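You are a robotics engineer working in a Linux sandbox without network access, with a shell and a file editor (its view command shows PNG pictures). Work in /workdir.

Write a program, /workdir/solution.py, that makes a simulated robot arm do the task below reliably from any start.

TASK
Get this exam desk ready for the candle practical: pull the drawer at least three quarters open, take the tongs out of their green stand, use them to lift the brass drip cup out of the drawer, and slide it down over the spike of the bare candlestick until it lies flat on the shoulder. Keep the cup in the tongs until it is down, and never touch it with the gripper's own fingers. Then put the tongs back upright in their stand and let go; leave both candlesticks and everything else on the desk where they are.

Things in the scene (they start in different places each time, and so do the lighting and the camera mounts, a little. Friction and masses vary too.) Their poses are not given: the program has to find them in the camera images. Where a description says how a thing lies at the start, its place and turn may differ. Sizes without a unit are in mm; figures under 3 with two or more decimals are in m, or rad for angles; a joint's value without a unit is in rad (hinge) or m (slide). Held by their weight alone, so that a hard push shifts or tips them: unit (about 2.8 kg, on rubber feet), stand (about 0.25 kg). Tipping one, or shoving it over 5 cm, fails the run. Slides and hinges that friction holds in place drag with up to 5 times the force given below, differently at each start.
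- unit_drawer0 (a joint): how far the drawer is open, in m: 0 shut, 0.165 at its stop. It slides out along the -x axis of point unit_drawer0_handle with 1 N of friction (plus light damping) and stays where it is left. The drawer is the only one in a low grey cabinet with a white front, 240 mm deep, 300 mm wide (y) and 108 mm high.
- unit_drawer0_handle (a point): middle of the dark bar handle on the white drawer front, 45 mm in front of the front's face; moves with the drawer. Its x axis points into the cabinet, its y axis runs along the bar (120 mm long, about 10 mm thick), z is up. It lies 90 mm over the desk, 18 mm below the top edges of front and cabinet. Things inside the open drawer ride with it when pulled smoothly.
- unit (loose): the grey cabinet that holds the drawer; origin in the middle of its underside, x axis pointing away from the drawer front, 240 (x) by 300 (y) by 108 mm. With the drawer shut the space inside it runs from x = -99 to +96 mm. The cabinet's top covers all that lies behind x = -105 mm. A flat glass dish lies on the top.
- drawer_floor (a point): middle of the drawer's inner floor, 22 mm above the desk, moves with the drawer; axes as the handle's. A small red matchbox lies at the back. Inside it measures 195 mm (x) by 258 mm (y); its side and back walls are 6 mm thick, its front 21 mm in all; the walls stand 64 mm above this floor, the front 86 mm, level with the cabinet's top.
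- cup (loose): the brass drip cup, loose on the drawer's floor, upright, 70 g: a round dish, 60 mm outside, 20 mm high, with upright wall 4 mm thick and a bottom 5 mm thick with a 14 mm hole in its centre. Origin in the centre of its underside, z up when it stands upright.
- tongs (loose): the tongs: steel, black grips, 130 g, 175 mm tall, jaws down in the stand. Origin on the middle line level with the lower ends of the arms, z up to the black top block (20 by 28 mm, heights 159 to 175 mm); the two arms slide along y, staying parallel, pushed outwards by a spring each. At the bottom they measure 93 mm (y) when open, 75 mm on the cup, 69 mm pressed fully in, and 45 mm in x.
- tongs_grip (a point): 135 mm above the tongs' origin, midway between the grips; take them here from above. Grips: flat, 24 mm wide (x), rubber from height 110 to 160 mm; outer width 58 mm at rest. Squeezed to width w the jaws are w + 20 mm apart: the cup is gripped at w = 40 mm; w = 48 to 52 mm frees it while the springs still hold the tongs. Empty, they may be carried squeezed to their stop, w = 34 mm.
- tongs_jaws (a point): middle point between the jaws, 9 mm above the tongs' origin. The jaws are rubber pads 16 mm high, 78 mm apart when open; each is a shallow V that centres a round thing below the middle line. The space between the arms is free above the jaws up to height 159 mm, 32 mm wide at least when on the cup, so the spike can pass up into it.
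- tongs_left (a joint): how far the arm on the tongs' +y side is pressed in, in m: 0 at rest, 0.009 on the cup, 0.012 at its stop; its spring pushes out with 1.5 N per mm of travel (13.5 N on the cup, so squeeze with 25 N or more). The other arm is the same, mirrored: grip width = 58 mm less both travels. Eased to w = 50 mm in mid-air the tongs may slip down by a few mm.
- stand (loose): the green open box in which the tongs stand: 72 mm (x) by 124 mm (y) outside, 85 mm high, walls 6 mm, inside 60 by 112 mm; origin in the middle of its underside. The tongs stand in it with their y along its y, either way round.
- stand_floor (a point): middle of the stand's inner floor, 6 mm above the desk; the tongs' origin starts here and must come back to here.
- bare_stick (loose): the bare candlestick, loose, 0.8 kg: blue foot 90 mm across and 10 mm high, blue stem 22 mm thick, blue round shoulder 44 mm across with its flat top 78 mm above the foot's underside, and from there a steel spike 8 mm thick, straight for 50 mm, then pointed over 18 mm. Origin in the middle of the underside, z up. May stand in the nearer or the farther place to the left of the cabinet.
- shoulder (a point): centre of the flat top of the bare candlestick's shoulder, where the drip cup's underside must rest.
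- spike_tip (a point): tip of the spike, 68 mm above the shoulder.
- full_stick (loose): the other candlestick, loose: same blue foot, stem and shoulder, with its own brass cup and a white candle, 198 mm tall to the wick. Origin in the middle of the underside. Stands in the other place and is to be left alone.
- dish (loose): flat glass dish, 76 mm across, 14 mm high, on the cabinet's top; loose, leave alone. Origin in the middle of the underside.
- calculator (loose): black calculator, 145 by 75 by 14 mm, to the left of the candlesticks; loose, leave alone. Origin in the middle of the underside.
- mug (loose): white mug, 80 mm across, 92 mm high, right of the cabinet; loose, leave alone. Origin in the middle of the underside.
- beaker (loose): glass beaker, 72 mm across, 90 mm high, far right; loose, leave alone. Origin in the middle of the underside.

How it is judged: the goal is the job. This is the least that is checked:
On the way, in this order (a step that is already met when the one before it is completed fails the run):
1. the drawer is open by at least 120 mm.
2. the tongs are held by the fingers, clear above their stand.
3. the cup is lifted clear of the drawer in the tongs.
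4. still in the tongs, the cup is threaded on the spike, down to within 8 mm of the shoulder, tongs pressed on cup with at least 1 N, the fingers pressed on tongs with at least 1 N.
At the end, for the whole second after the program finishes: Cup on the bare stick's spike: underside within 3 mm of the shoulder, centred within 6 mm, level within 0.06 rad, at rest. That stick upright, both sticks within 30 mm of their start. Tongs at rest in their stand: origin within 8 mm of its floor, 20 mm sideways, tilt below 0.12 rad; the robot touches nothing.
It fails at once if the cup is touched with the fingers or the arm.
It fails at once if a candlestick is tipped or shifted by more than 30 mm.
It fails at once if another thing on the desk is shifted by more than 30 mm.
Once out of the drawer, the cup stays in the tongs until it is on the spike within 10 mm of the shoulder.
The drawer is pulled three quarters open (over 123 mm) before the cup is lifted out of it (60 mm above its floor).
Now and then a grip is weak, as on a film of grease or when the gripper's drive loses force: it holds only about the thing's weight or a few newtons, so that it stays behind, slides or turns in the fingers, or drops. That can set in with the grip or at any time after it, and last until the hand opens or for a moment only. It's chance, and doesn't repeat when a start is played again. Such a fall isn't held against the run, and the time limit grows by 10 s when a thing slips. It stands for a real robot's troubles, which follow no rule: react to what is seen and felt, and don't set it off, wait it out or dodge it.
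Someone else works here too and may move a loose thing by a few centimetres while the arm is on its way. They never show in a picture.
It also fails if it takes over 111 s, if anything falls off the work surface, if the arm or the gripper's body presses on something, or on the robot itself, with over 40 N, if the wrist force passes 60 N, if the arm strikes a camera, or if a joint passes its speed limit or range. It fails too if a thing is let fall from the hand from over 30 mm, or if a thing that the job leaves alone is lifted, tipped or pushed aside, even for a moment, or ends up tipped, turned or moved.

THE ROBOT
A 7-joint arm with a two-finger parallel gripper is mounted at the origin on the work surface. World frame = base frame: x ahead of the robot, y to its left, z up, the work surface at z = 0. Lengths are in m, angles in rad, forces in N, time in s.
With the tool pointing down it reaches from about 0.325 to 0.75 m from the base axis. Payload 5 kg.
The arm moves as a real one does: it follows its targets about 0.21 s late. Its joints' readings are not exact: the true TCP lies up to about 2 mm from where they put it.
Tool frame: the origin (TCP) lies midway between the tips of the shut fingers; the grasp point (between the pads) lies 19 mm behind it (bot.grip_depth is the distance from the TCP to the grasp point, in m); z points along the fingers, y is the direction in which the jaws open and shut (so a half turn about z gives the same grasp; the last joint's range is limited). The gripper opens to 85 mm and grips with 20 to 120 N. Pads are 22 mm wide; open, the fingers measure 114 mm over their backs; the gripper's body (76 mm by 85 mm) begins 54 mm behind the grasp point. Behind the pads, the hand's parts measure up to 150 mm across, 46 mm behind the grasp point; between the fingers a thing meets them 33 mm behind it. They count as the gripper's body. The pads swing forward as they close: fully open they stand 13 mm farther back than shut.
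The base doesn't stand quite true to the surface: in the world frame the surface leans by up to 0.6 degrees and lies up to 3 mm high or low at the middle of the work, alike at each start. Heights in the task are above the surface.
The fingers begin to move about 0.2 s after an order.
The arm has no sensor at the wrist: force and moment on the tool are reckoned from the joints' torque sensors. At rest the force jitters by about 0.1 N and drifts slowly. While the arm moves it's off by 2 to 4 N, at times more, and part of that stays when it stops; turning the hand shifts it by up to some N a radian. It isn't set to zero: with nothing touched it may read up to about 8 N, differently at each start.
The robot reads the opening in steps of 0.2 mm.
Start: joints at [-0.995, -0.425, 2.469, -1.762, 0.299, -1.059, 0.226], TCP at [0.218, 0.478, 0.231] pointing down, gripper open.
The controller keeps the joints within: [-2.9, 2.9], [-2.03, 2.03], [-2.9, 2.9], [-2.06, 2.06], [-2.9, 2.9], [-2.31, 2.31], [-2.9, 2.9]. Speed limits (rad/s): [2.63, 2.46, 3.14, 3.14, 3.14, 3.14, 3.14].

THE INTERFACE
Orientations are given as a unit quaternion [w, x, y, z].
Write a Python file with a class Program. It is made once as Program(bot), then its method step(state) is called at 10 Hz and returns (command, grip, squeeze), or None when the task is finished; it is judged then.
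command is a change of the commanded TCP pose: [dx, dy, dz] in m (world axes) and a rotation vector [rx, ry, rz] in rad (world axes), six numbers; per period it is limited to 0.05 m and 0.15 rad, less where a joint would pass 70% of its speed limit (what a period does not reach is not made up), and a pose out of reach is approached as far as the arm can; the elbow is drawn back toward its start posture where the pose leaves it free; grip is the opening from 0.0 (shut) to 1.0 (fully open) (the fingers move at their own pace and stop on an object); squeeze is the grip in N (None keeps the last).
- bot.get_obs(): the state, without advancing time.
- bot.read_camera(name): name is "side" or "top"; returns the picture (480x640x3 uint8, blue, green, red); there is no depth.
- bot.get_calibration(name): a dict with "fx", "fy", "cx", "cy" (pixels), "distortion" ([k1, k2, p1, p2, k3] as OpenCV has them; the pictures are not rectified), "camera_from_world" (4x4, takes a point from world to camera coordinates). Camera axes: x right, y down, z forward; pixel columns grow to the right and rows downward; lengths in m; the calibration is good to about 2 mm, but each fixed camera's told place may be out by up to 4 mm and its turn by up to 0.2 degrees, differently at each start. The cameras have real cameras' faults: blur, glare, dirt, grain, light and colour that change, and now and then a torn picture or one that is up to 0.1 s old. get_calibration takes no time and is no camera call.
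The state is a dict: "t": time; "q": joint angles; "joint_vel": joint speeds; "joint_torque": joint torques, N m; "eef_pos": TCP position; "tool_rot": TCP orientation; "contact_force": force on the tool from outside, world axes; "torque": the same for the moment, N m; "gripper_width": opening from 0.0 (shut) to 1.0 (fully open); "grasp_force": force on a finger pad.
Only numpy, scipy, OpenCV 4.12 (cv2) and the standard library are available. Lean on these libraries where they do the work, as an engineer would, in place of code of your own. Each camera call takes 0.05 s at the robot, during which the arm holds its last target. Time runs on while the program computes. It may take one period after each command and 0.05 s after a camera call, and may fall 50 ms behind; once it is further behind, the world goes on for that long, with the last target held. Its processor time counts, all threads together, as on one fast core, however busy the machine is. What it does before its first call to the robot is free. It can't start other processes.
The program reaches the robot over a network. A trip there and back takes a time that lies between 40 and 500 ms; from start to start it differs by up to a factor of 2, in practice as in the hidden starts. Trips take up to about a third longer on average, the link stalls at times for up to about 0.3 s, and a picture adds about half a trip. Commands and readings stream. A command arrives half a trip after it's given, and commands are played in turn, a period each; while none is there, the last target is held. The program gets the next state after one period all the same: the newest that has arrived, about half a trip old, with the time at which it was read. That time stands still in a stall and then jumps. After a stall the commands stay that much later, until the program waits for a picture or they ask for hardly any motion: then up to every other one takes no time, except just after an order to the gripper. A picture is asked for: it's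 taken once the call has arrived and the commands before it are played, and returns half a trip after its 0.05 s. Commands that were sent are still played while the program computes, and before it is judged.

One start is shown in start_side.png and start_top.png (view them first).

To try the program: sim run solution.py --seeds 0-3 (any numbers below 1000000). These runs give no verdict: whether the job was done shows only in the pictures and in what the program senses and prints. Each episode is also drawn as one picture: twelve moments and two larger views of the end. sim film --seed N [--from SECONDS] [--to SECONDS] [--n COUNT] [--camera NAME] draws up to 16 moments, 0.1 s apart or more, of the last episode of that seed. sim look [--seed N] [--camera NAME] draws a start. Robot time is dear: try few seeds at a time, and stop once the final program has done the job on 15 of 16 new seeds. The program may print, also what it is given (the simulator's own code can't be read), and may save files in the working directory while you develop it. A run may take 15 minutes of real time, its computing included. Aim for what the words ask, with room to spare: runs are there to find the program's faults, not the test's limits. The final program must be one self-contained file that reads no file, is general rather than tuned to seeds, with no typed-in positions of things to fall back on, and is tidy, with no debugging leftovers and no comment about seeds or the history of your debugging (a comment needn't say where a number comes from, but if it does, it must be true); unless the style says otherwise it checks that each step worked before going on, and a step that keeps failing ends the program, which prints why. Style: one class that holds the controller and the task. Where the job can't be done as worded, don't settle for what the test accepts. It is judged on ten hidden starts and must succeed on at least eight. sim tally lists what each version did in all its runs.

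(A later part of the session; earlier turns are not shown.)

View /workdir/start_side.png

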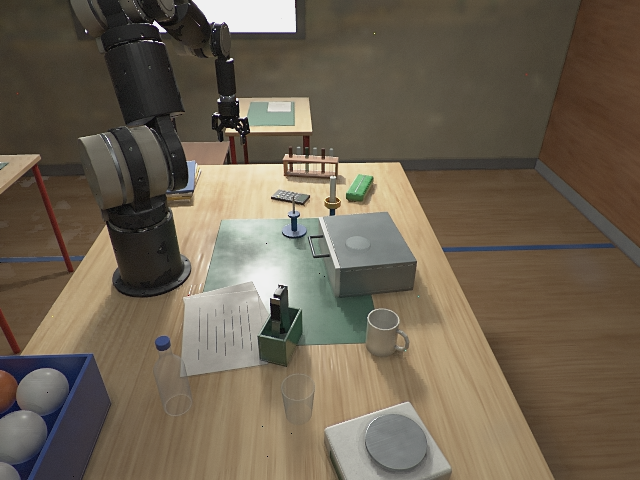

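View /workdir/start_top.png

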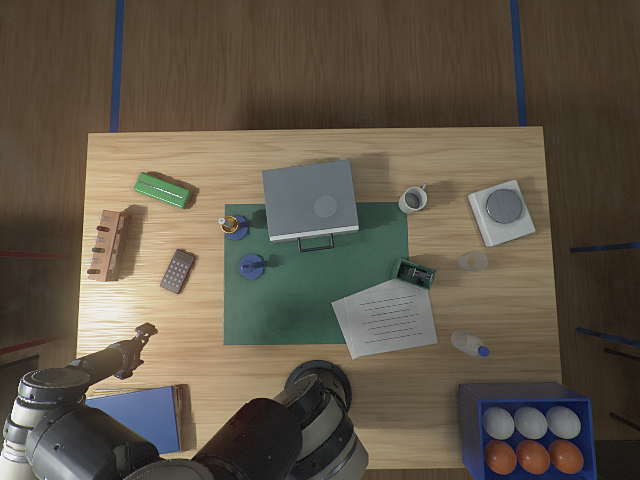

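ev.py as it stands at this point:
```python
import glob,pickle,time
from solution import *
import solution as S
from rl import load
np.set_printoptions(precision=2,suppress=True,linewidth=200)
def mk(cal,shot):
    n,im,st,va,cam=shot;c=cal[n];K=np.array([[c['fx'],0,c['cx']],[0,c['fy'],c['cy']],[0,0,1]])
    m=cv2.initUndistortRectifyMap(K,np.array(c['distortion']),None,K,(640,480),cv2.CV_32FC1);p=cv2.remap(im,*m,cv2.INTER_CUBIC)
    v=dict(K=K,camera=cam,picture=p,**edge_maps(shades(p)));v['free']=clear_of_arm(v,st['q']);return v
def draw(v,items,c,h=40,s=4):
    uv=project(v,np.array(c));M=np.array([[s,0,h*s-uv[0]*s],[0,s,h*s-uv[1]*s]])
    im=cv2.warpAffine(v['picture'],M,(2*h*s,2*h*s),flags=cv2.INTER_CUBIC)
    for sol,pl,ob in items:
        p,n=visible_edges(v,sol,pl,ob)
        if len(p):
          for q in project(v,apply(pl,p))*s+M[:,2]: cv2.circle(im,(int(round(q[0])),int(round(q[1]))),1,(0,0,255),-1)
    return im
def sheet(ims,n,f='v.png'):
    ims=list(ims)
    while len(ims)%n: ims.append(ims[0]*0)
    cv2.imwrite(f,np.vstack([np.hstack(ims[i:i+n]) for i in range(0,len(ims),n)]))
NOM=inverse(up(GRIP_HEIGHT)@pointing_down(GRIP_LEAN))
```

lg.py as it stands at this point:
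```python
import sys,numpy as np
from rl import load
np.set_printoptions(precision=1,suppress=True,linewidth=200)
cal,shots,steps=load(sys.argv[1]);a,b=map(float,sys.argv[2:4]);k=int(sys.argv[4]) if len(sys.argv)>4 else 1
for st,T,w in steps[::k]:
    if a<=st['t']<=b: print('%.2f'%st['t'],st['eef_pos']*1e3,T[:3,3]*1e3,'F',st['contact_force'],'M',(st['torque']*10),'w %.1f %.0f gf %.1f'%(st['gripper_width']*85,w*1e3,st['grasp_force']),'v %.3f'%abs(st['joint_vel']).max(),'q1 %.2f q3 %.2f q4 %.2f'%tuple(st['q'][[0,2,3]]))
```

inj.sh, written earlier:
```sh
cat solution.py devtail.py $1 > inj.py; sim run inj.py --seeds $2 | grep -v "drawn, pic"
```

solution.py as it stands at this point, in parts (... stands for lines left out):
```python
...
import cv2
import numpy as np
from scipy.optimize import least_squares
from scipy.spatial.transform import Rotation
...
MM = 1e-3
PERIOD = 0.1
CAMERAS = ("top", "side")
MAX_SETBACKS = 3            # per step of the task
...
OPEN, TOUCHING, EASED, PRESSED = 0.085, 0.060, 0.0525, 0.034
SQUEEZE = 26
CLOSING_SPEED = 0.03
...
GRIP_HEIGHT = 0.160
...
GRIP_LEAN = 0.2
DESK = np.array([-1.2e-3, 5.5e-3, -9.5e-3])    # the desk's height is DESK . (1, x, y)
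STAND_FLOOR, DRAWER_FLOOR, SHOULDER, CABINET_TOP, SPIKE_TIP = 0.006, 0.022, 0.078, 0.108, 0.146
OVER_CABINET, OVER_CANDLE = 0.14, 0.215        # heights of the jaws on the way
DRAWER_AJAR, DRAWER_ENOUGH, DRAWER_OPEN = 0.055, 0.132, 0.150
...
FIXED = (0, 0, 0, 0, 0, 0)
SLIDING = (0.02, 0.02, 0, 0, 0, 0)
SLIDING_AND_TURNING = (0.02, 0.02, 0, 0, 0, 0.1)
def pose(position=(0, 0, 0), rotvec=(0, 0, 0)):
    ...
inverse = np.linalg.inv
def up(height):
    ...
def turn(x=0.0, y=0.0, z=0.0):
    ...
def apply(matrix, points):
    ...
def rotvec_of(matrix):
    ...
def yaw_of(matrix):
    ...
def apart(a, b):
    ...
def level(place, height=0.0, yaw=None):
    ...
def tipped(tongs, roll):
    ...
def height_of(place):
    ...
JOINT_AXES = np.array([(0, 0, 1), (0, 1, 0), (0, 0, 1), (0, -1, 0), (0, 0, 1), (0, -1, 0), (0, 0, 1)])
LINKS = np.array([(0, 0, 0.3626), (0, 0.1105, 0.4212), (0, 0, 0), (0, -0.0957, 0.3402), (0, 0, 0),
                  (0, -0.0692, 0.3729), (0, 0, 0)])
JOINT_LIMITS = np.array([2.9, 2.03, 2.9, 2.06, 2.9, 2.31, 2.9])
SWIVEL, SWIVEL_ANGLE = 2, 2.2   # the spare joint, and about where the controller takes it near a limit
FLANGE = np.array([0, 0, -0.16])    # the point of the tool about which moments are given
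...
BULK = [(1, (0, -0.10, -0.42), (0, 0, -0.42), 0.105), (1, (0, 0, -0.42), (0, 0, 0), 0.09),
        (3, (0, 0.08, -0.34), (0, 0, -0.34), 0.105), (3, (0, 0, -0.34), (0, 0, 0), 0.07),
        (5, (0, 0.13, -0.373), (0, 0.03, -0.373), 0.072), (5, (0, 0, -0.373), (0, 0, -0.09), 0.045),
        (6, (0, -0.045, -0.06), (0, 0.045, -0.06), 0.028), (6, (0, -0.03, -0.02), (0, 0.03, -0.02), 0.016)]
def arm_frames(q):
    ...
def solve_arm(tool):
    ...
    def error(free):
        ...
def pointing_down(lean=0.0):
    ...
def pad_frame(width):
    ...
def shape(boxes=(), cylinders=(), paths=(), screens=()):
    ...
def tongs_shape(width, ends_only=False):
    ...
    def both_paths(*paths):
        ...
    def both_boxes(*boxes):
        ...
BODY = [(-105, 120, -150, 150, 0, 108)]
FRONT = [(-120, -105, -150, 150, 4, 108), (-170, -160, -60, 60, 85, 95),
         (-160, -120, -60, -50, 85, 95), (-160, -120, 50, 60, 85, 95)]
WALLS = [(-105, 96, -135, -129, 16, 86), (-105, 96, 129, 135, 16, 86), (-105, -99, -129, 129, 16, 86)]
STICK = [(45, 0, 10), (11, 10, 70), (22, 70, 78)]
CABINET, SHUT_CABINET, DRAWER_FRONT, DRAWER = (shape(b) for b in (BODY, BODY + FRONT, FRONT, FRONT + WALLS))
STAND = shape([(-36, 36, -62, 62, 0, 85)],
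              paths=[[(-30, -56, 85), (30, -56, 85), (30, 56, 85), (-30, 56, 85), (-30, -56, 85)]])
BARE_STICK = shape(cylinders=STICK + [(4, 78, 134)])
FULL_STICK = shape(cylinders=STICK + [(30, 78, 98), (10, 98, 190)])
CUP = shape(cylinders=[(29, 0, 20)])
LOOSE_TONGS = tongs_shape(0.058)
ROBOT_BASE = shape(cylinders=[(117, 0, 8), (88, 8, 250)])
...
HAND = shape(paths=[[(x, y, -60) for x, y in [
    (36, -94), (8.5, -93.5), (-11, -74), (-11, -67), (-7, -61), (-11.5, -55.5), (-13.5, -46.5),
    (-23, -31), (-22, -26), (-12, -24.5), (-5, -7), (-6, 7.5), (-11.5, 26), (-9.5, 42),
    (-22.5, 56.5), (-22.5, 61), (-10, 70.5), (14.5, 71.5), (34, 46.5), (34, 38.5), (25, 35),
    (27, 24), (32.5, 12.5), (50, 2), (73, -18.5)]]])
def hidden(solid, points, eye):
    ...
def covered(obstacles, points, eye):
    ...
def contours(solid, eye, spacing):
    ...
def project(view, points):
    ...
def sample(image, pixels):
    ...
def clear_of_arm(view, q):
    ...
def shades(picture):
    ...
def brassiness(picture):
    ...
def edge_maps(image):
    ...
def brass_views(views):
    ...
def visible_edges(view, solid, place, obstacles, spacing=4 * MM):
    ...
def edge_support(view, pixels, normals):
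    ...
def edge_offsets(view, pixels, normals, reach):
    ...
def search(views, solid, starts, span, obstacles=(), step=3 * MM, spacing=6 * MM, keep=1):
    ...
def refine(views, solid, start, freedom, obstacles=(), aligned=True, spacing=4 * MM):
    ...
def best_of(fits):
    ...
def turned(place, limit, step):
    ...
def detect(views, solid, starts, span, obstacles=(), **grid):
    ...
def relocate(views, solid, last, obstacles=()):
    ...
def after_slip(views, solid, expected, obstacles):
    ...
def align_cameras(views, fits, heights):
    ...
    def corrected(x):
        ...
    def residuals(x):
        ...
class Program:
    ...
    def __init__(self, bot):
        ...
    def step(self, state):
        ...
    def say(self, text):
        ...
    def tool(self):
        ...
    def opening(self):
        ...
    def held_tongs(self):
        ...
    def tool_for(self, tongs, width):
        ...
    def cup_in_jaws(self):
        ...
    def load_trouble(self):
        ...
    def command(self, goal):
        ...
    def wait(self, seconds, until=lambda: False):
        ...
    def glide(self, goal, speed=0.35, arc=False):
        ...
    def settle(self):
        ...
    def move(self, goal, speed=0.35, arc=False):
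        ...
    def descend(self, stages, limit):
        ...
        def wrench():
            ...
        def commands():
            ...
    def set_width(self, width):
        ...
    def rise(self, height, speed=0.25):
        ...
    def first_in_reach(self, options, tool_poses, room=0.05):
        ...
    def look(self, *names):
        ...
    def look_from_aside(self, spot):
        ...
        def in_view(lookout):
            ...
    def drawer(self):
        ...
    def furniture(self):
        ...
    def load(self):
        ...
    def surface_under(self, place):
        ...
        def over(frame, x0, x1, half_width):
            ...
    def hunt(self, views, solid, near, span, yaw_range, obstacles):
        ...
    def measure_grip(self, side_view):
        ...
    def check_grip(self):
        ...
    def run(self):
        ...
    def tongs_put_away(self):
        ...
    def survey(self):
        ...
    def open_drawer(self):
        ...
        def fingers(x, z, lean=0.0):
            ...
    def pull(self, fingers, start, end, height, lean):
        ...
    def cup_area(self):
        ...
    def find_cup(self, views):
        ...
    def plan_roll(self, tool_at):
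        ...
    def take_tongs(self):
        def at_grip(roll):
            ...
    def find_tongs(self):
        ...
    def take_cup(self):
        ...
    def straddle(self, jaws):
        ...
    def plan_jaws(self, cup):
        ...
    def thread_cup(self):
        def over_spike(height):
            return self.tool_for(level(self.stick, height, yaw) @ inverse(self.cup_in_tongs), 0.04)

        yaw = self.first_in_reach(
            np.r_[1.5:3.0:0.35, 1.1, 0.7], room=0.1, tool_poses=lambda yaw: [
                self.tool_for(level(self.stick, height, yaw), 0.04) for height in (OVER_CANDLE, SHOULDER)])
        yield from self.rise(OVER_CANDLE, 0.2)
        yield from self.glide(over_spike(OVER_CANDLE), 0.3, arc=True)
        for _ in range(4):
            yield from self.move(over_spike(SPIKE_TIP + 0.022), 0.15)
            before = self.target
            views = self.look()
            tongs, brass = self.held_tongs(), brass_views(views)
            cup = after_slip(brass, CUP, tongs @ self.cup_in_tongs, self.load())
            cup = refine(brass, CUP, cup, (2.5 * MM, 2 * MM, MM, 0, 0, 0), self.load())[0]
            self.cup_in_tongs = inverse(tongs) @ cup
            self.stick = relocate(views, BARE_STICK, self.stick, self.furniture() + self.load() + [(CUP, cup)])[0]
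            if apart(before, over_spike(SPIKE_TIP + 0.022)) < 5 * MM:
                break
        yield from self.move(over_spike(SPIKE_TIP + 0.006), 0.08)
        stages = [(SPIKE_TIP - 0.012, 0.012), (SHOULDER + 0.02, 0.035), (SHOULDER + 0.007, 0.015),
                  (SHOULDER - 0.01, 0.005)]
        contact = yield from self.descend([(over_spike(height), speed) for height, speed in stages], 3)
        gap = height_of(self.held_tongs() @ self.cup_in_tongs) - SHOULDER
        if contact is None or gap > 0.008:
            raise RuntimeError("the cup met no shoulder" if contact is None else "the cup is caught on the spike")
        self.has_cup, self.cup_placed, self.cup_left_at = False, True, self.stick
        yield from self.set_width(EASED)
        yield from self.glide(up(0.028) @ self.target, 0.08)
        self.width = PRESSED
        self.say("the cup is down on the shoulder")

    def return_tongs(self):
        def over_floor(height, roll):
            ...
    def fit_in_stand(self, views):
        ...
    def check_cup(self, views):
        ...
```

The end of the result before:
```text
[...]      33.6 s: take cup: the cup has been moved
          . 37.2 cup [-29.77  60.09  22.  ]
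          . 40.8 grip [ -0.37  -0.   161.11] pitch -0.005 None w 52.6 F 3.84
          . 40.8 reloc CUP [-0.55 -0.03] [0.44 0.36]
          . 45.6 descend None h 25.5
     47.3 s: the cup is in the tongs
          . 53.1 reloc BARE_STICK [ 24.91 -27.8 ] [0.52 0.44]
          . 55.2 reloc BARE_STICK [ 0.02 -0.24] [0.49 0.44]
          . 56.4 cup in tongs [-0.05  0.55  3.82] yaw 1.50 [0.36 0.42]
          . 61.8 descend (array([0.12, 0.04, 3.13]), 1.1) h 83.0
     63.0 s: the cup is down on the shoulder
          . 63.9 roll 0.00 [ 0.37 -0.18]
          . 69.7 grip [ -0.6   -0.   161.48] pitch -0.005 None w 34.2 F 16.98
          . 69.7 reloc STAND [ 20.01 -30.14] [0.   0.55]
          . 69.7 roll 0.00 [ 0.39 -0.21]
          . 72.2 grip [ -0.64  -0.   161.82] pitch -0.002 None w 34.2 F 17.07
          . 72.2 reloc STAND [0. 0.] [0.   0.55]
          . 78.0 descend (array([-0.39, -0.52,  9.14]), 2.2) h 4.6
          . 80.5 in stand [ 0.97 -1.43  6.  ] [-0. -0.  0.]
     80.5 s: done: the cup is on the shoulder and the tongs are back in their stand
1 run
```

```bash
cd /workdir && cat > t12.py <<'E'
from ev import *
import sys
ims=[]
for f in sys.argv[1:]:
    cal,shots,_=load(f)
    for k,sh in enumerate(shots):
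        if sh[0]=='side' and 'held' in sh[3] and sh[2]['eef_pos'][1]>.2 and 'cup_in_tongs' in sh[3]:
            w=sh[2]['gripper_width']*OPEN;G0=arm_frames(sh[2]['q'])[-1]@pad_frame(w)@sh[3]['held']
            V=[mk(cal,shots[k-1]),mk(cal,sh)];vs=brass_views(V);G=G0@sh[3]['cup_in_tongs'];ob=[(tongs_shape(w),G0)]
            c=after_slip(vs,CUP,G,ob);c=refine(vs,CUP,c,(2.5*MM,2*MM,MM,0,0,0),ob)[0]
            print(f,sh[3]['cup_in_tongs'][:3,3]*1e3,(inverse(G0)@c)[:3,3]*1e3)
            for v in vs:
                ims.append(draw(v,[(CUP,G,ob),(tongs_shape(w,True),G0,[(CUP,G)])],G[:3,3]+(0,0,.02),35,5));ims.append(draw(v,[(CUP,c,ob)],G[:3,3]+(0,0,.02),35,5))
            break
sheet(ims,4)
E
python3 t12.py 28635 19407 33482
```

View /workdir/v.png

```text
28635 [ 0.    0.   -1.12] [-0.06 -0.03  3.69]
19407 [ 0.    0.   -1.08] [0.59 1.84 3.37]
33482 [ 0.    0.   -1.08] [ 2.08 -0.13 -1.5 ]
```

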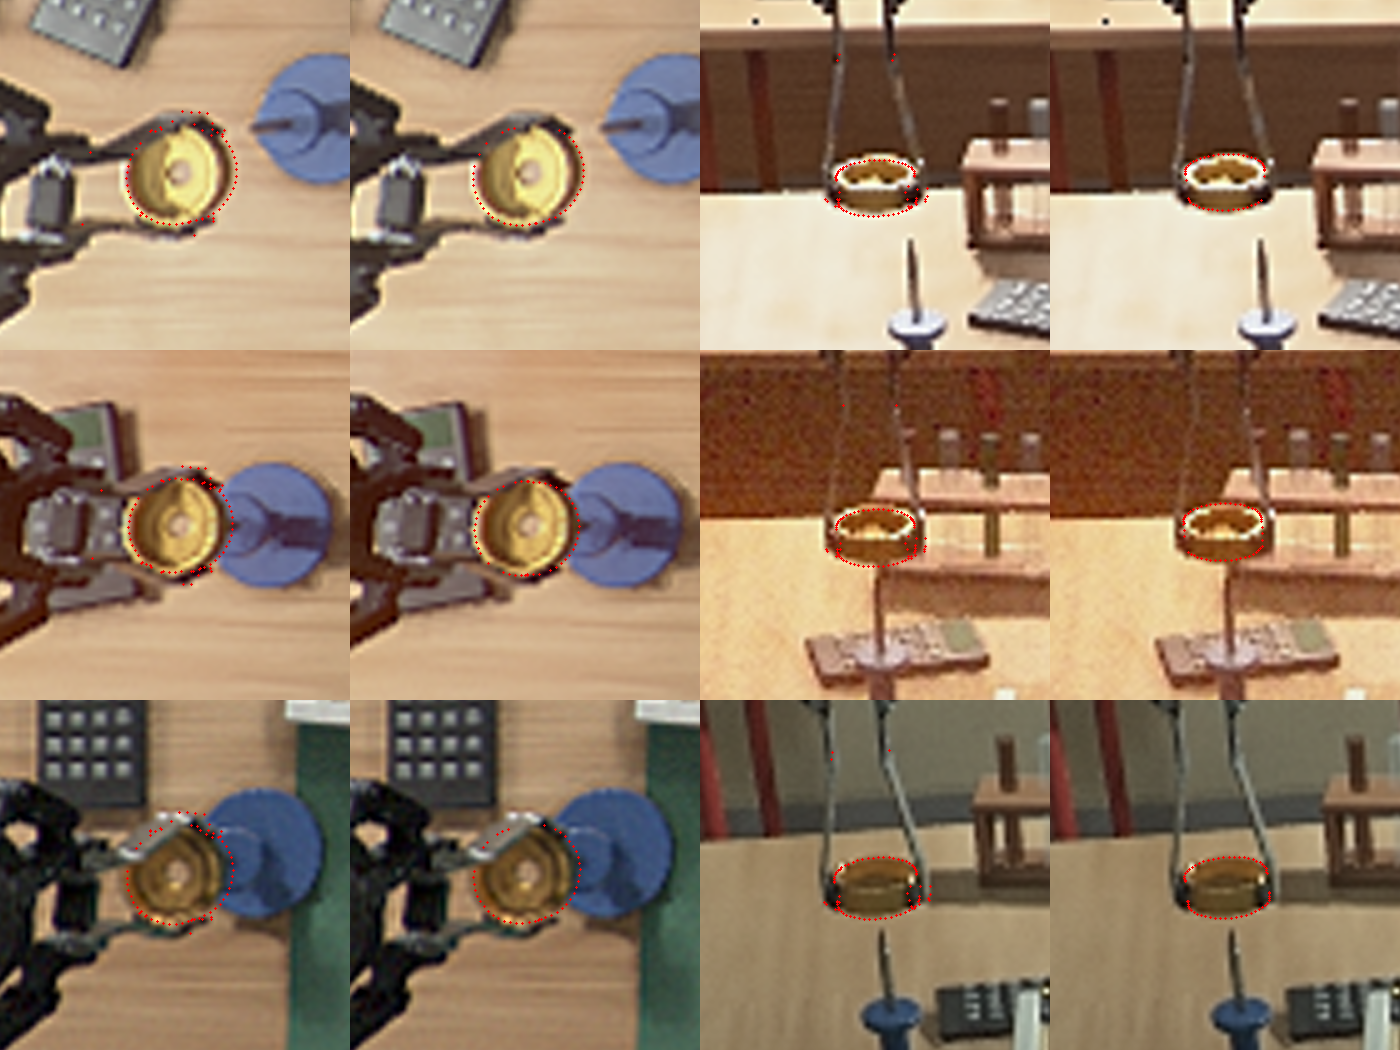

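```bash
cd /workdir && python3 - <<'E'
s=open('solution.py').read()
a="""(SHOULDER + 0.02, 0.035), (SHOULDER + 0.007, 0.015),
                  (SHOULDER - 0.01, 0.005)]"""
assert a in s
s=s.replace(a,"""(SHOULDER + 0.02, 0.035), (SHOULDER + 0.009, 0.015),
                  (SHOULDER - 0.012, 0.005)]""").replace("gap > 0.008","gap > 0.012")
open('solution.py','w').write(s)
E
cat > injB.py <<'E'

_Dev = Program
class Program(_Dev):
    a = b = None
    def step(s, st):
        r = super().step(st)
        if r is None: return r
        t = st['t']
        if s.a is None and s.held is not None and height_of(s.held_tongs()) > 0.022: s.a = t; _log('INJECT tongs drop')
        if s.b is None and s.has_cup and height_of(s.held_tongs()) > 0.03: s.b = t; _log('INJECT cup drop')
        if s.a is not None and t < s.a + .5: return r[0], 0.064 / OPEN, r[2]
        if s.b is not None and t < s.b + .5: return r[0], 0.052 / OPEN, r[2]
        return r
E
sh inj.sh injB.py 5
```

```text
seed 5: ran (35.64 s, 1.82 s of it while the program computed)
  peaks (forces smoothed over 0.04 s; joint_speed as a share of its limit): {'wrist_N': 9.61, 'joint_speed': 0.3}
  printed:
    runs/21402.pkl
          .  5.9 reloc SHUT_CABINET [-0.1  0.1] [0.66 0.55]
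          . 17.3 reloc CABINET [ 0.3  -0.45] [0.63 0.5 ]
     17.3 s: the drawer is 149 mm open
          . 17.3 cup [-60.57 -16.29  22.  ]
          . 17.3 roll 0.00 [ 0.39 -0.23]
          . 19.4 reloc STAND [0. 0.] [0.45]
          . 22.6 INJECT tongs drop
     23.7 s: take tongs: the tongs slipped out of the fingers
          . 30.3 reloc STAND [ 0.12 -1.16] [0.4  0.45]
          . 30.3 in stand [-357.9   277.62    1.2 ] [ 0.01  0.   -0.13]
     30.3 s: find tongs: the tongs are nowhere to be seen standing
          . 31.6 reloc STAND [-0.02  0.07] [0.4  0.44]
          . 31.6 in stand [-357.77  277.7     1.2 ] [ 0.01  0.   -0.13]
     31.6 s: find tongs: the tongs are nowhere to be seen standing
          . 32.8 reloc STAND [ 0.   -0.13] [0.4  0.45]
          . 32.8 in stand [-357.63  277.98    1.2 ] [ 0.01  0.   -0.13]
     32.8 s: find tongs: the tongs are nowhere to be seen standing
          . 34.0 reloc STAND [ 0.01 -0.03] [0.39 0.45]
          . 34.0 in stand [-357.77  277.83    1.2 ] [ 0.01  0.   -0.13]
     34.0 s: find tongs: the tongs are nowhere to be seen standing
     34.0 s: giving up: 'find tongs' keeps failing
1 run
```

```bash
cd /workdir && sim film --seed 5 --from 22 --to 26 --n 16 --camera side; python3 lg.py 21402 22 26 1
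```

```text
picture: /workdir/pics/part_1_5.png
22.06 [ 385.4 -225.5  150.2] [ 386.3 -225.8  166.2] F [ 5.3 -5.9 -2.2] M [-17.7 -18.6   4.3] w 52.6 43 gf 3.8 v 0.051 q1 -2.61 q3 2.56 q4 -1.95
22.16 [ 386.2 -225.4  152.5] [ 386.3 -225.8  175.6] F [ 5.  -4.9 -2.6] M [-15.5 -18.4   2.9] w 52.6 42 gf 3.8 v 0.047 q1 -2.61 q3 2.56 q4 -1.95
22.26 [ 386.3 -225.3  154.7] [ 386.3 -225.8  186.9] F [ 4.9 -4.5 -3.2] M [-15.  -19.    2.2] w 49.8 42 gf 5.8 v 0.077 q1 -2.60 q3 2.55 q4 -1.94
22.36 [ 385.9 -225.6  158.3] [ 386.3 -225.8  199.7] F [ 4.9 -4.8 -2.5] M [-14.3 -17.3   2.6] w 46.8 42 gf 8.0 v 0.131 q1 -2.60 q3 2.55 q4 -1.94
22.46 [ 385.7 -225.9  164.1] [ 386.3 -225.8  213.4] F [ 4.7 -5.3 -2.6] M [-15.7 -17.1   3.5] w 43.8 42 gf 10.1 v 0.191 q1 -2.59 q3 2.53 q4 -1.94
22.56 [ 385.9 -225.9  172.6] [ 386.3 -225.8  227.4] F [ 3.7 -5.4 -3.3] M [-16.8 -16.4   4.4] w 42.2 42 gf 11.3 v 0.247 q1 -2.58 q3 2.52 q4 -1.93
22.66 [ 386.4 -225.6  183.2] [ 386.3 -225.8  241.1] F [ 4.  -4.6 -2.8] M [-13.9 -17.6   1.4] w 42.2 42 gf 11.3 v 0.293 q1 -2.56 q3 2.50 q4 -1.92
22.76 [ 386.8 -225.3  195.4] [ 386.3 -225.8  253.9] F [ 4.6 -4.6 -3.1] M [-14.5 -16.9   2.9] w 42.2 42 gf 11.3 v 0.341 q1 -2.55 q3 2.49 q4 -1.91
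22.86 [ 387.  -225.2  208.6] [ 386.3 -225.8  265.2] F [ 5.7 -4.1 -4.4] M [-16.  -21.1   2.4] w 42.2 42 gf 11.3 v 0.383 q1 -2.53 q3 2.47 q4 -1.90
22.96 [ 387.1 -225.1  222.2] [ 386.3 -225.8  274.6] F [ 4.  -5.  -2.3] M [-15.2 -15.6   3.4] w 48.2 42 gf 7.2 v 0.380 q1 -2.51 q3 2.45 q4 -1.88
23.06 [ 387.2 -225.   235.8] [ 386.3 -225.8  281.6] F [ 4.8 -5.1 -2.7] M [-18.1 -19.9   3.4] w 62.5 42 gf 0.0 v 0.379 q1 -2.50 q3 2.43 q4 -1.87
23.16 [ 387.3 -224.9  248.7] [ 386.3 -225.8  285.9] F [ 4.  -5.5 -2. ] M [-18.  -16.8   5. ] w 63.9 42 gf 0.0 v 0.357 q1 -2.48 q3 2.41 q4 -1.85
23.26 [ 387.4 -224.8  260.5] [ 386.3 -225.8  287.4] F [ 4.2 -4.7 -0.9] M [-14.4 -15.4   3.2] w 63.9 42 gf 0.0 v 0.317 q1 -2.47 q3 2.40 q4 -1.83
23.36 [ 387.3 -224.8  270.5] [ 386.3 -225.8  287.4] F [ 4.1 -4.7 -0.5] M [-13.9 -13.9   3.5] w 63.9 39 gf 0.0 v 0.261 q1 -2.45 q3 2.39 q4 -1.82
23.46 [ 387.2 -224.9  278.1] [ 386.3 -225.8  287.4] F [ 3.8 -4.5 -1. ] M [-14.2 -14.2   3.5] w 58.1 36 gf 0.0 v 0.193 q1 -2.44 q3 2.38 q4 -1.80
23.56 [ 386.8 -225.1  283. ] [ 386.3 -225.8  287.4] F [ 4.  -4.8 -1.9] M [-16.3 -16.6   4. ] w 43.6 34 gf 0.0 v 0.117 q1 -2.44 q3 2.37 q4 -1.80
23.66 [ 386.5 -225.4  285.6] [ 386.3 -225.8  287.4] F [ 4.  -5.3 -1.8] M [-17.2 -15.9   4.9] w 42.0 34 gf 0.0 v 0.055 q1 -2.44 q3 2.37 q4 -1.79
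23.76 [ 386.2 -225.6  286.5] [ 386.3 -225.8  287.4] F [ 3.9 -5.6 -1.8] M [-17.8 -15.4   5.6] w 39.2 34 gf 0.0 v 0.022 q1 -2.44 q3 2.37 q4 -1.79
23.86 [ 386.  -225.8  286.9] [ 386.3 -225.8  287.4] F [ 3.8 -6.  -1.9] M [-19.2 -15.9   6.3] w 36.2 34 gf 0.0 v 0.008 q1 -2.43 q3 2.37 q4 -1.79
23.96 [ 386.  -225.8  287.1] [ 386.3 -225.8  287.4] F [ 3.8 -6.  -1.8] M [-19.3 -15.9   6.3] w 34.0 85 gf 0.0 v 0.005 q1 -2.43 q3 2.37 q4 -1.79
24.06 [ 386.1 -225.8  287.3] [ 386.3 -225.8  287.4] F [ 3.9 -6.  -2. ] M [-19.3 -15.5   6.7] w 34.0 85 gf 0.0 v 0.007 q1 -2.43 q3 2.36 q4 -1.79
24.16 [ 386.2 -225.7  287.5] [ 386.3 -225.8  287.4] F [ 3.6 -6.2 -1.9] M [-19.7 -15.    7.1] w 34.0 85 gf 0.0 v 0.004 q1 -2.43 q3 2.36 q4 -1.79
24.26 [ 386.3 -225.7  287.5] [ 386.3 -225.8  287.4] F [ 3.7 -6.2 -1.8] M [-19.8 -15.1   7.1] w 34.0 85 gf 0.0 v 0.003 q1 -2.43 q3 2.36 q4 -1.79
24.36 [ 386.3 -225.7  287.6] [ 386.3 -225.8  287.4] F [ 3.6 -6.1 -1.8] M [-19.7 -15.    7.1] w 39.8 85 gf 0.0 v 0.004 q1 -2.43 q3 2.36 q4 -1.79
24.46 [ 386.3 -225.7  287.6] [ 386.3 -225.8  287.4] F [ 3.6 -6.1 -1.8] M [-19.4 -14.9   7.1] w 54.5 85 gf 0.0 v 0.003 q1 -2.43 q3 2.36 q4 -1.79
24.56 [ 386.3 -225.7  287.6] [ 386.3 -225.8  287.4] F [ 3.5 -6.2 -1.9] M [-19.6 -14.9   7.1] w 68.9 85 gf 0.0 v 0.003 q1 -2.43 q3 2.36 q4 -1.79
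24.66 [ 386.3 -225.8  287.7] [ 386.3 -225.8  287.4] F [ 3.5 -6.1 -2. ] M [-19.8 -14.9   7.3] w 82.2 85 gf 0.0 v 0.003 q1 -2.43 q3 2.36 q4 -1.79
24.76 [ 386.3 -225.8  287.7] [ 386.3 -225.8  290.5] F [ 3.5 -6.2 -2. ] M [-19.8 -15.1   7.1] w 85.0 85 gf 0.0 v 0.003 q1 -2.43 q3 2.36 q4 -1.79
24.86 [ 386.3 -225.7  287.7] [ 386.3 -225.8  298.8] F [ 3.5 -6.3 -2.1] M [-20.1 -15.6   7.1] w 85.0 85 gf 0.0 v 0.004 q1 -2.43 q3 2.36 q4 -1.79
24.96 [ 386.3 -225.6  287.7] [ 386.3 -225.8  310.2] F [ 3.8 -6.2 -2.1] M [-20.1 -15.7   7.1] w 85.0 85 gf 0.0 v 0.003 q1 -2.43 q3 2.36 q4 -1.79
25.06 [ 386.2 -225.6  288. ] [ 386.3 -225.8  321.7] F [ 3.9 -6.1 -2.4] M [-19.7 -16.3   6.6] w 85.0 85 gf 0.0 v 0.043 q1 -2.43 q3 2.36 q4 -1.79
25.16 [ 385.8 -225.4  290.4] [ 386.3 -225.8  330. ] F [ 4.3 -6.4 -2.6] M [-20.4 -17.3   6.5] w 85.0 85 gf 0.0 v 0.142 q1 -2.43 q3 2.36 q4 -1.78
25.26 [ 385.8 -225.7  296.8] [ 386.3 -225.8  333.1] F [ 4.2 -5.8 -2.5] M [-19.1 -17.    5.8] w 85.0 85 gf 0.0 v 0.244 q1 -2.42 q3 2.35 q4 -1.77
25.36 [ 386.3 -225.5  306.5] [ 388.  -223.4  333.3] F [ 4.4 -4.3 -2.1] M [-14.7 -16.9   2.7] w 85.0 85 gf 0.0 v 0.301 q1 -2.41 q3 2.34 q4 -1.75
25.46 [ 387.  -225.1  317.2] [ 393.3 -216.1  334. ] F [ 4.  -4.6 -1.7] M [-15.6 -16.1   3.7] w 85.0 85 gf 0.0 v 0.282 q1 -2.40 q3 2.34 q4 -1.73
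25.56 [ 387.3 -224.8  325.8] [ 401.8 -203.6  335.1] F [ 3.9 -5.1 -1.1] M [-16.6 -15.    4.8] w 85.0 85 gf 0.0 v 0.194 q1 -2.39 q3 2.33 q4 -1.72
25.66 [ 387.3 -224.5  330.5] [ 413.2 -185.   336.6] F [ 3.8 -5.  -0.7] M [-15.4 -14.1   4.4] w 85.0 85 gf 0.0 v 0.100 q1 -2.39 q3 2.33 q4 -1.71
25.76 [ 388.3 -223.3  332.6] [ 426.6 -159.9  338.5] F [ 3.6 -5.5 -1. ] M [-15.4 -14.    4.3] w 85.0 85 gf 0.0 v 0.079 q1 -2.38 q3 2.33 q4 -1.70
25.86 [ 392.  -218.3  333.9] [ 440.9 -127.4  340.7] F [ 3.2 -5.4 -0.7] M [-14.6 -12.4   4.3] w 85.0 85 gf 0.0 v 0.136 q1 -2.38 q3 2.33 q4 -1.69
25.96 [ 399.3 -207.5  334.9] [454.3 -87.5 343.2] F [ 4.7 -5.7 -1.7] M [-16.6 -18.1   2.9] w 85.0 85 gf 0.0 v 0.222 q1 -2.37 q3 2.33 q4 -1.68
```

View /workdir/pics/part_1_5.png

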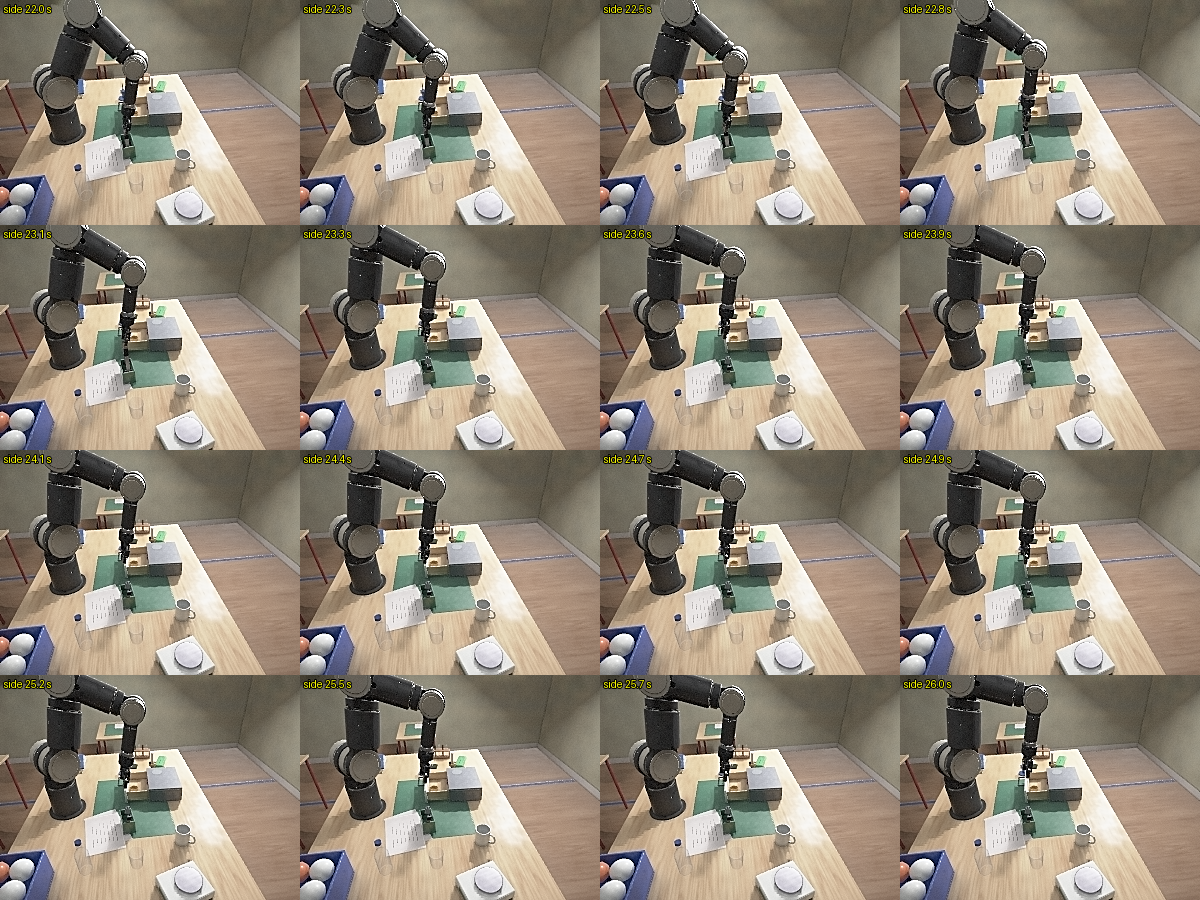

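```bash
cd /workdir && cat > t13.py <<'E'
from ev import *
cal,shots,_=load(21402)
V=[mk(cal,shots[-2]),mk(cal,shots[-1])];stand=shots[-1][3]['stand']
home,ob=stand@up(STAND_FLOOR),[(STAND,stand)]
leaning = [home @ turn(y=angle) for angle in (0, -0.1, 0.1, -0.2, 0.2, -0.3, 0.3)]
found = search(V, LOOSE_TONGS, leaning, (0.009, 0.009, 0), ob)
ims=[]
for s in [home]+found:
    p,su,_=refine(V,LOOSE_TONGS,s,(3*MM,3*MM,0,0,.01,0),ob);o=inverse(home)@p;print(o[:3,3]*1e3,rotvec_of(o),su)
    for v in V: ims+=[draw(v,[],home[:3,3]+(0,0,.1),50,4),draw(v,[(LOOSE_TONGS,p,ob)],home[:3,3]+(0,0,.1),50,4)]
sheet(ims,4)
E
python3 t13.py
```

View /workdir/v.png

```text
[2.16 0.96 0.  ] [0.   0.01 0.  ] [0.1  0.02]
[ 4.93  6.63 -0.  ] [0. 0. 0.] [0.13 0.06]
```

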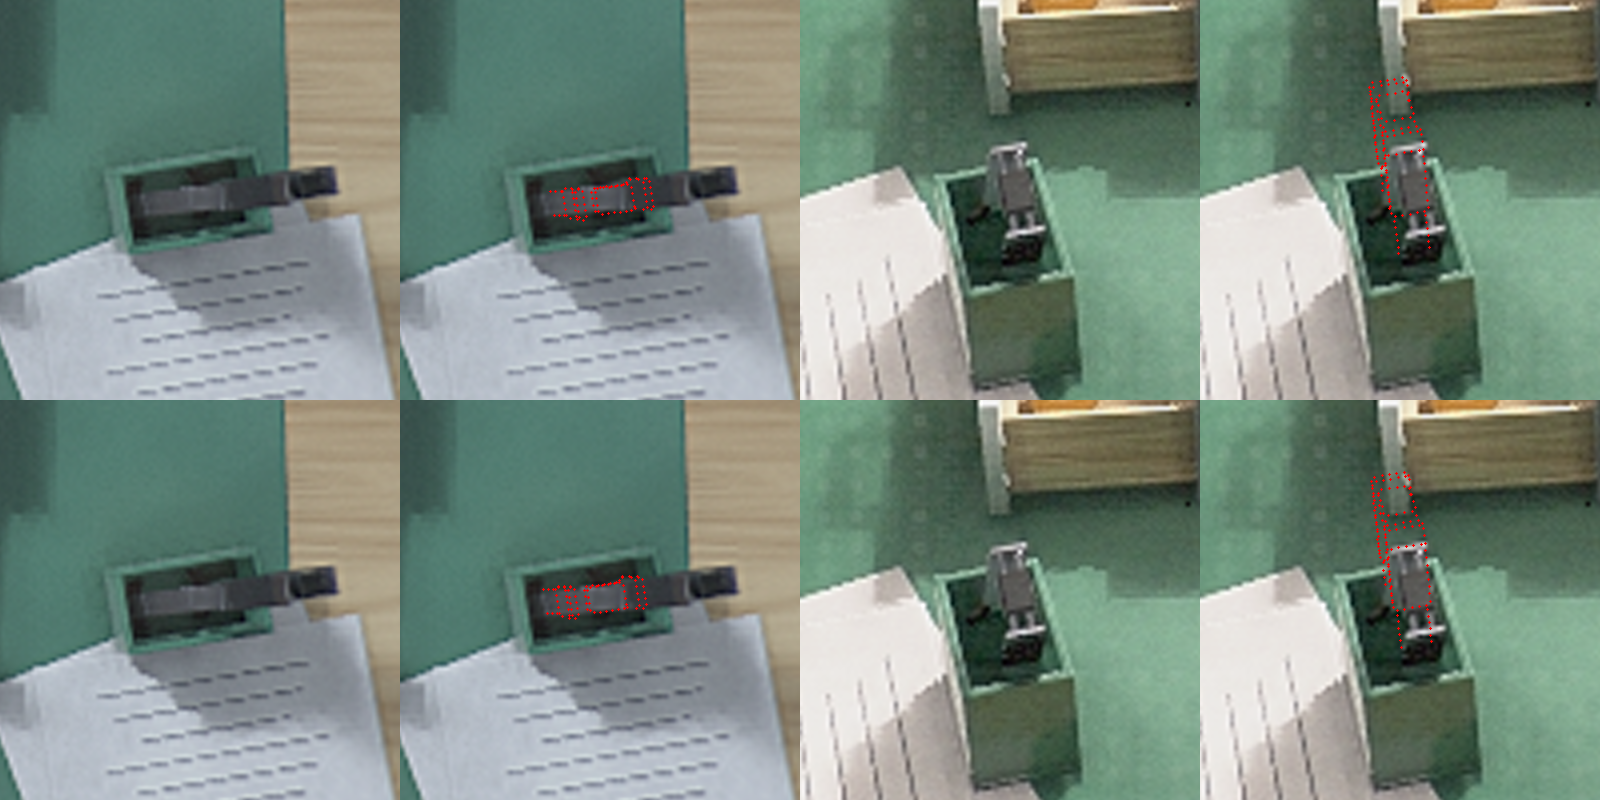

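```bash
cd /workdir && cat > t13.py <<'E'
from ev import *
def fit(V,stand):
    home,ob=stand@up(STAND_FLOOR),[(STAND,stand)]
    leaning = [tipped(home,roll) @ turn(y=angle) for roll in (0,.6,-.6,.7,-.7,.8,-.8,.9,-.9) for angle in (0, -0.1, 0.1, -0.2, 0.2, -0.3, 0.3)]
    found = search(V, LOOSE_TONGS, leaning, (0.009, 0.027, 0), ob)
    return home,ob,[refine(V,LOOSE_TONGS,s,(3*MM,3*MM,0,.01,.01,0),ob) for s in [home]+found]
cal,shots,_=load(21402)
V=[mk(cal,shots[-2]),mk(cal,shots[-1])];t=time.time();home,ob,F=fit(V,shots[-1][3]['stand']);print(time.time()-t)
ims=[]
for p,su,_ in F:
    o=inverse(home)@p;print(o[:3,3]*1e3,rotvec_of(o),su)
    for v in V: ims+=[draw(v,[(LOOSE_TONGS,p,ob)],home[:3,3]+(0,0,.1),50,4)]
sheet(ims,4)
for f in sorted(glob.glob('runs/*')):
    cal,shots,_=load(f);home,ob,F=fit([mk(cal,shots[-1])],shots[-1][3]['stand'])
    print(f,*[(str((inverse(home)@p)[:3,3]*1e3),str(rotvec_of(inverse(home)@p)),str(su)) for p,su,_ in F])
E
python3 t13.py
```

View /workdir/v.png

```text
0.1053321361541748
[ 2.21  0.75 -0.  ] [-0.    0.01  0.  ] [0.1  0.02]
[ 2.48 20.79 25.65] [0.6  0.01 0.  ] [0.48 0.23]
runs/10580.pkl ('[-0.29 -0.95  0.  ]', '[ 0.   -0.01 -0.  ]', '[0.32]') ('[-0.11 -2.08  0.  ]', '[-0.   -0.01 -0.  ]', '[0.32]')
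runs/14482.pkl ('[-0.24 -1.17  0.  ]', '[ 0. -0.  0.]', '[0.43]') ('[-0.24 -1.17  0.  ]', '[ 0. -0.  0.]', '[0.43]')
runs/16548.pkl ('[-0.01  0.85  0.  ]', '[-0.  0.  0.]', '[0.36]') ('[0.05 1.77 0.  ]', '[-0.  0.  0.]', '[0.36]')
runs/19407.pkl ('[-0.25 -0.64  0.  ]', '[ 0. -0. -0.]', '[0.37]') ('[-0.14 -2.05  0.  ]', '[-0. -0. -0.]', '[0.38]')
runs/21402.pkl ('[2.14 0.33 0.  ]', '[-0.  0.  0.]', '[0.01]') ('[ 8.65  9.33 38.34]', '[-0.9   0.1  -0.05]', '[0.19]')
runs/22720.pkl ('[ 0.29 -0.85  0.  ]', '[-0. -0. -0.]', '[0.38]') ('[ 0.29 -0.85  0.  ]', '[-0. -0. -0.]', '[0.38]')
runs/28635.pkl ('[ 0.93 -1.26 -0.  ]', '[ 0. -0. -0.]', '[0.42]') ('[ 0.93 -1.26 -0.  ]', '[ 0. -0. -0.]', '[0.42]')
runs/33482.pkl ('[-0.03 -1.14  0.  ]', '[-0.  0. -0.]', '[0.37]') ('[-0.03 -1.14  0.  ]', '[-0.  0. -0.]', '[0.37]')
runs/40677.pkl ('[ 1.58 -0.09  0.  ]', '[-0.  0.  0.]', '[0.45]') ('[ 1.51 -0.93  0.  ]', '[-0.  0.  0.]', '[0.44]')
runs/41273.pkl ('[-0.79 -0.67 -0.  ]', '[ 0. -0. -0.]', '[0.31]') ('[ -2.   -27.05  30.14]', '[-0.7  -0.01  0.  ]', '[0.19]')
runs/49652.pkl ('[0.01 0.84 0.  ]', '[-0. -0. -0.]', '[0.25]') ('[0.01 0.84 0.  ]', '[-0. -0. -0.]', '[0.25]')
runs/52934.pkl ('[-0.41 -1.36  0.  ]', '[0. 0. 0.]', '[0.4]') ('[-0.48 -2.44  0.  ]', '[-0.  0.  0.]', '[0.4]')
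runs/5456.pkl ('[ 0.07 -0.63  0.  ]', '[-0. -0. -0.]', '[0.36]') ('[ 0.07 -0.63  0.  ]', '[-0. -0. -0.]', '[0.36]')
runs/7813.pkl ('[0.17 2.65 0.  ]', '[-0. -0. -0.]', '[0.37]') ('[-0.1   3.56  0.  ]', '[-0.  0.  0.]', '[0.37]')
```

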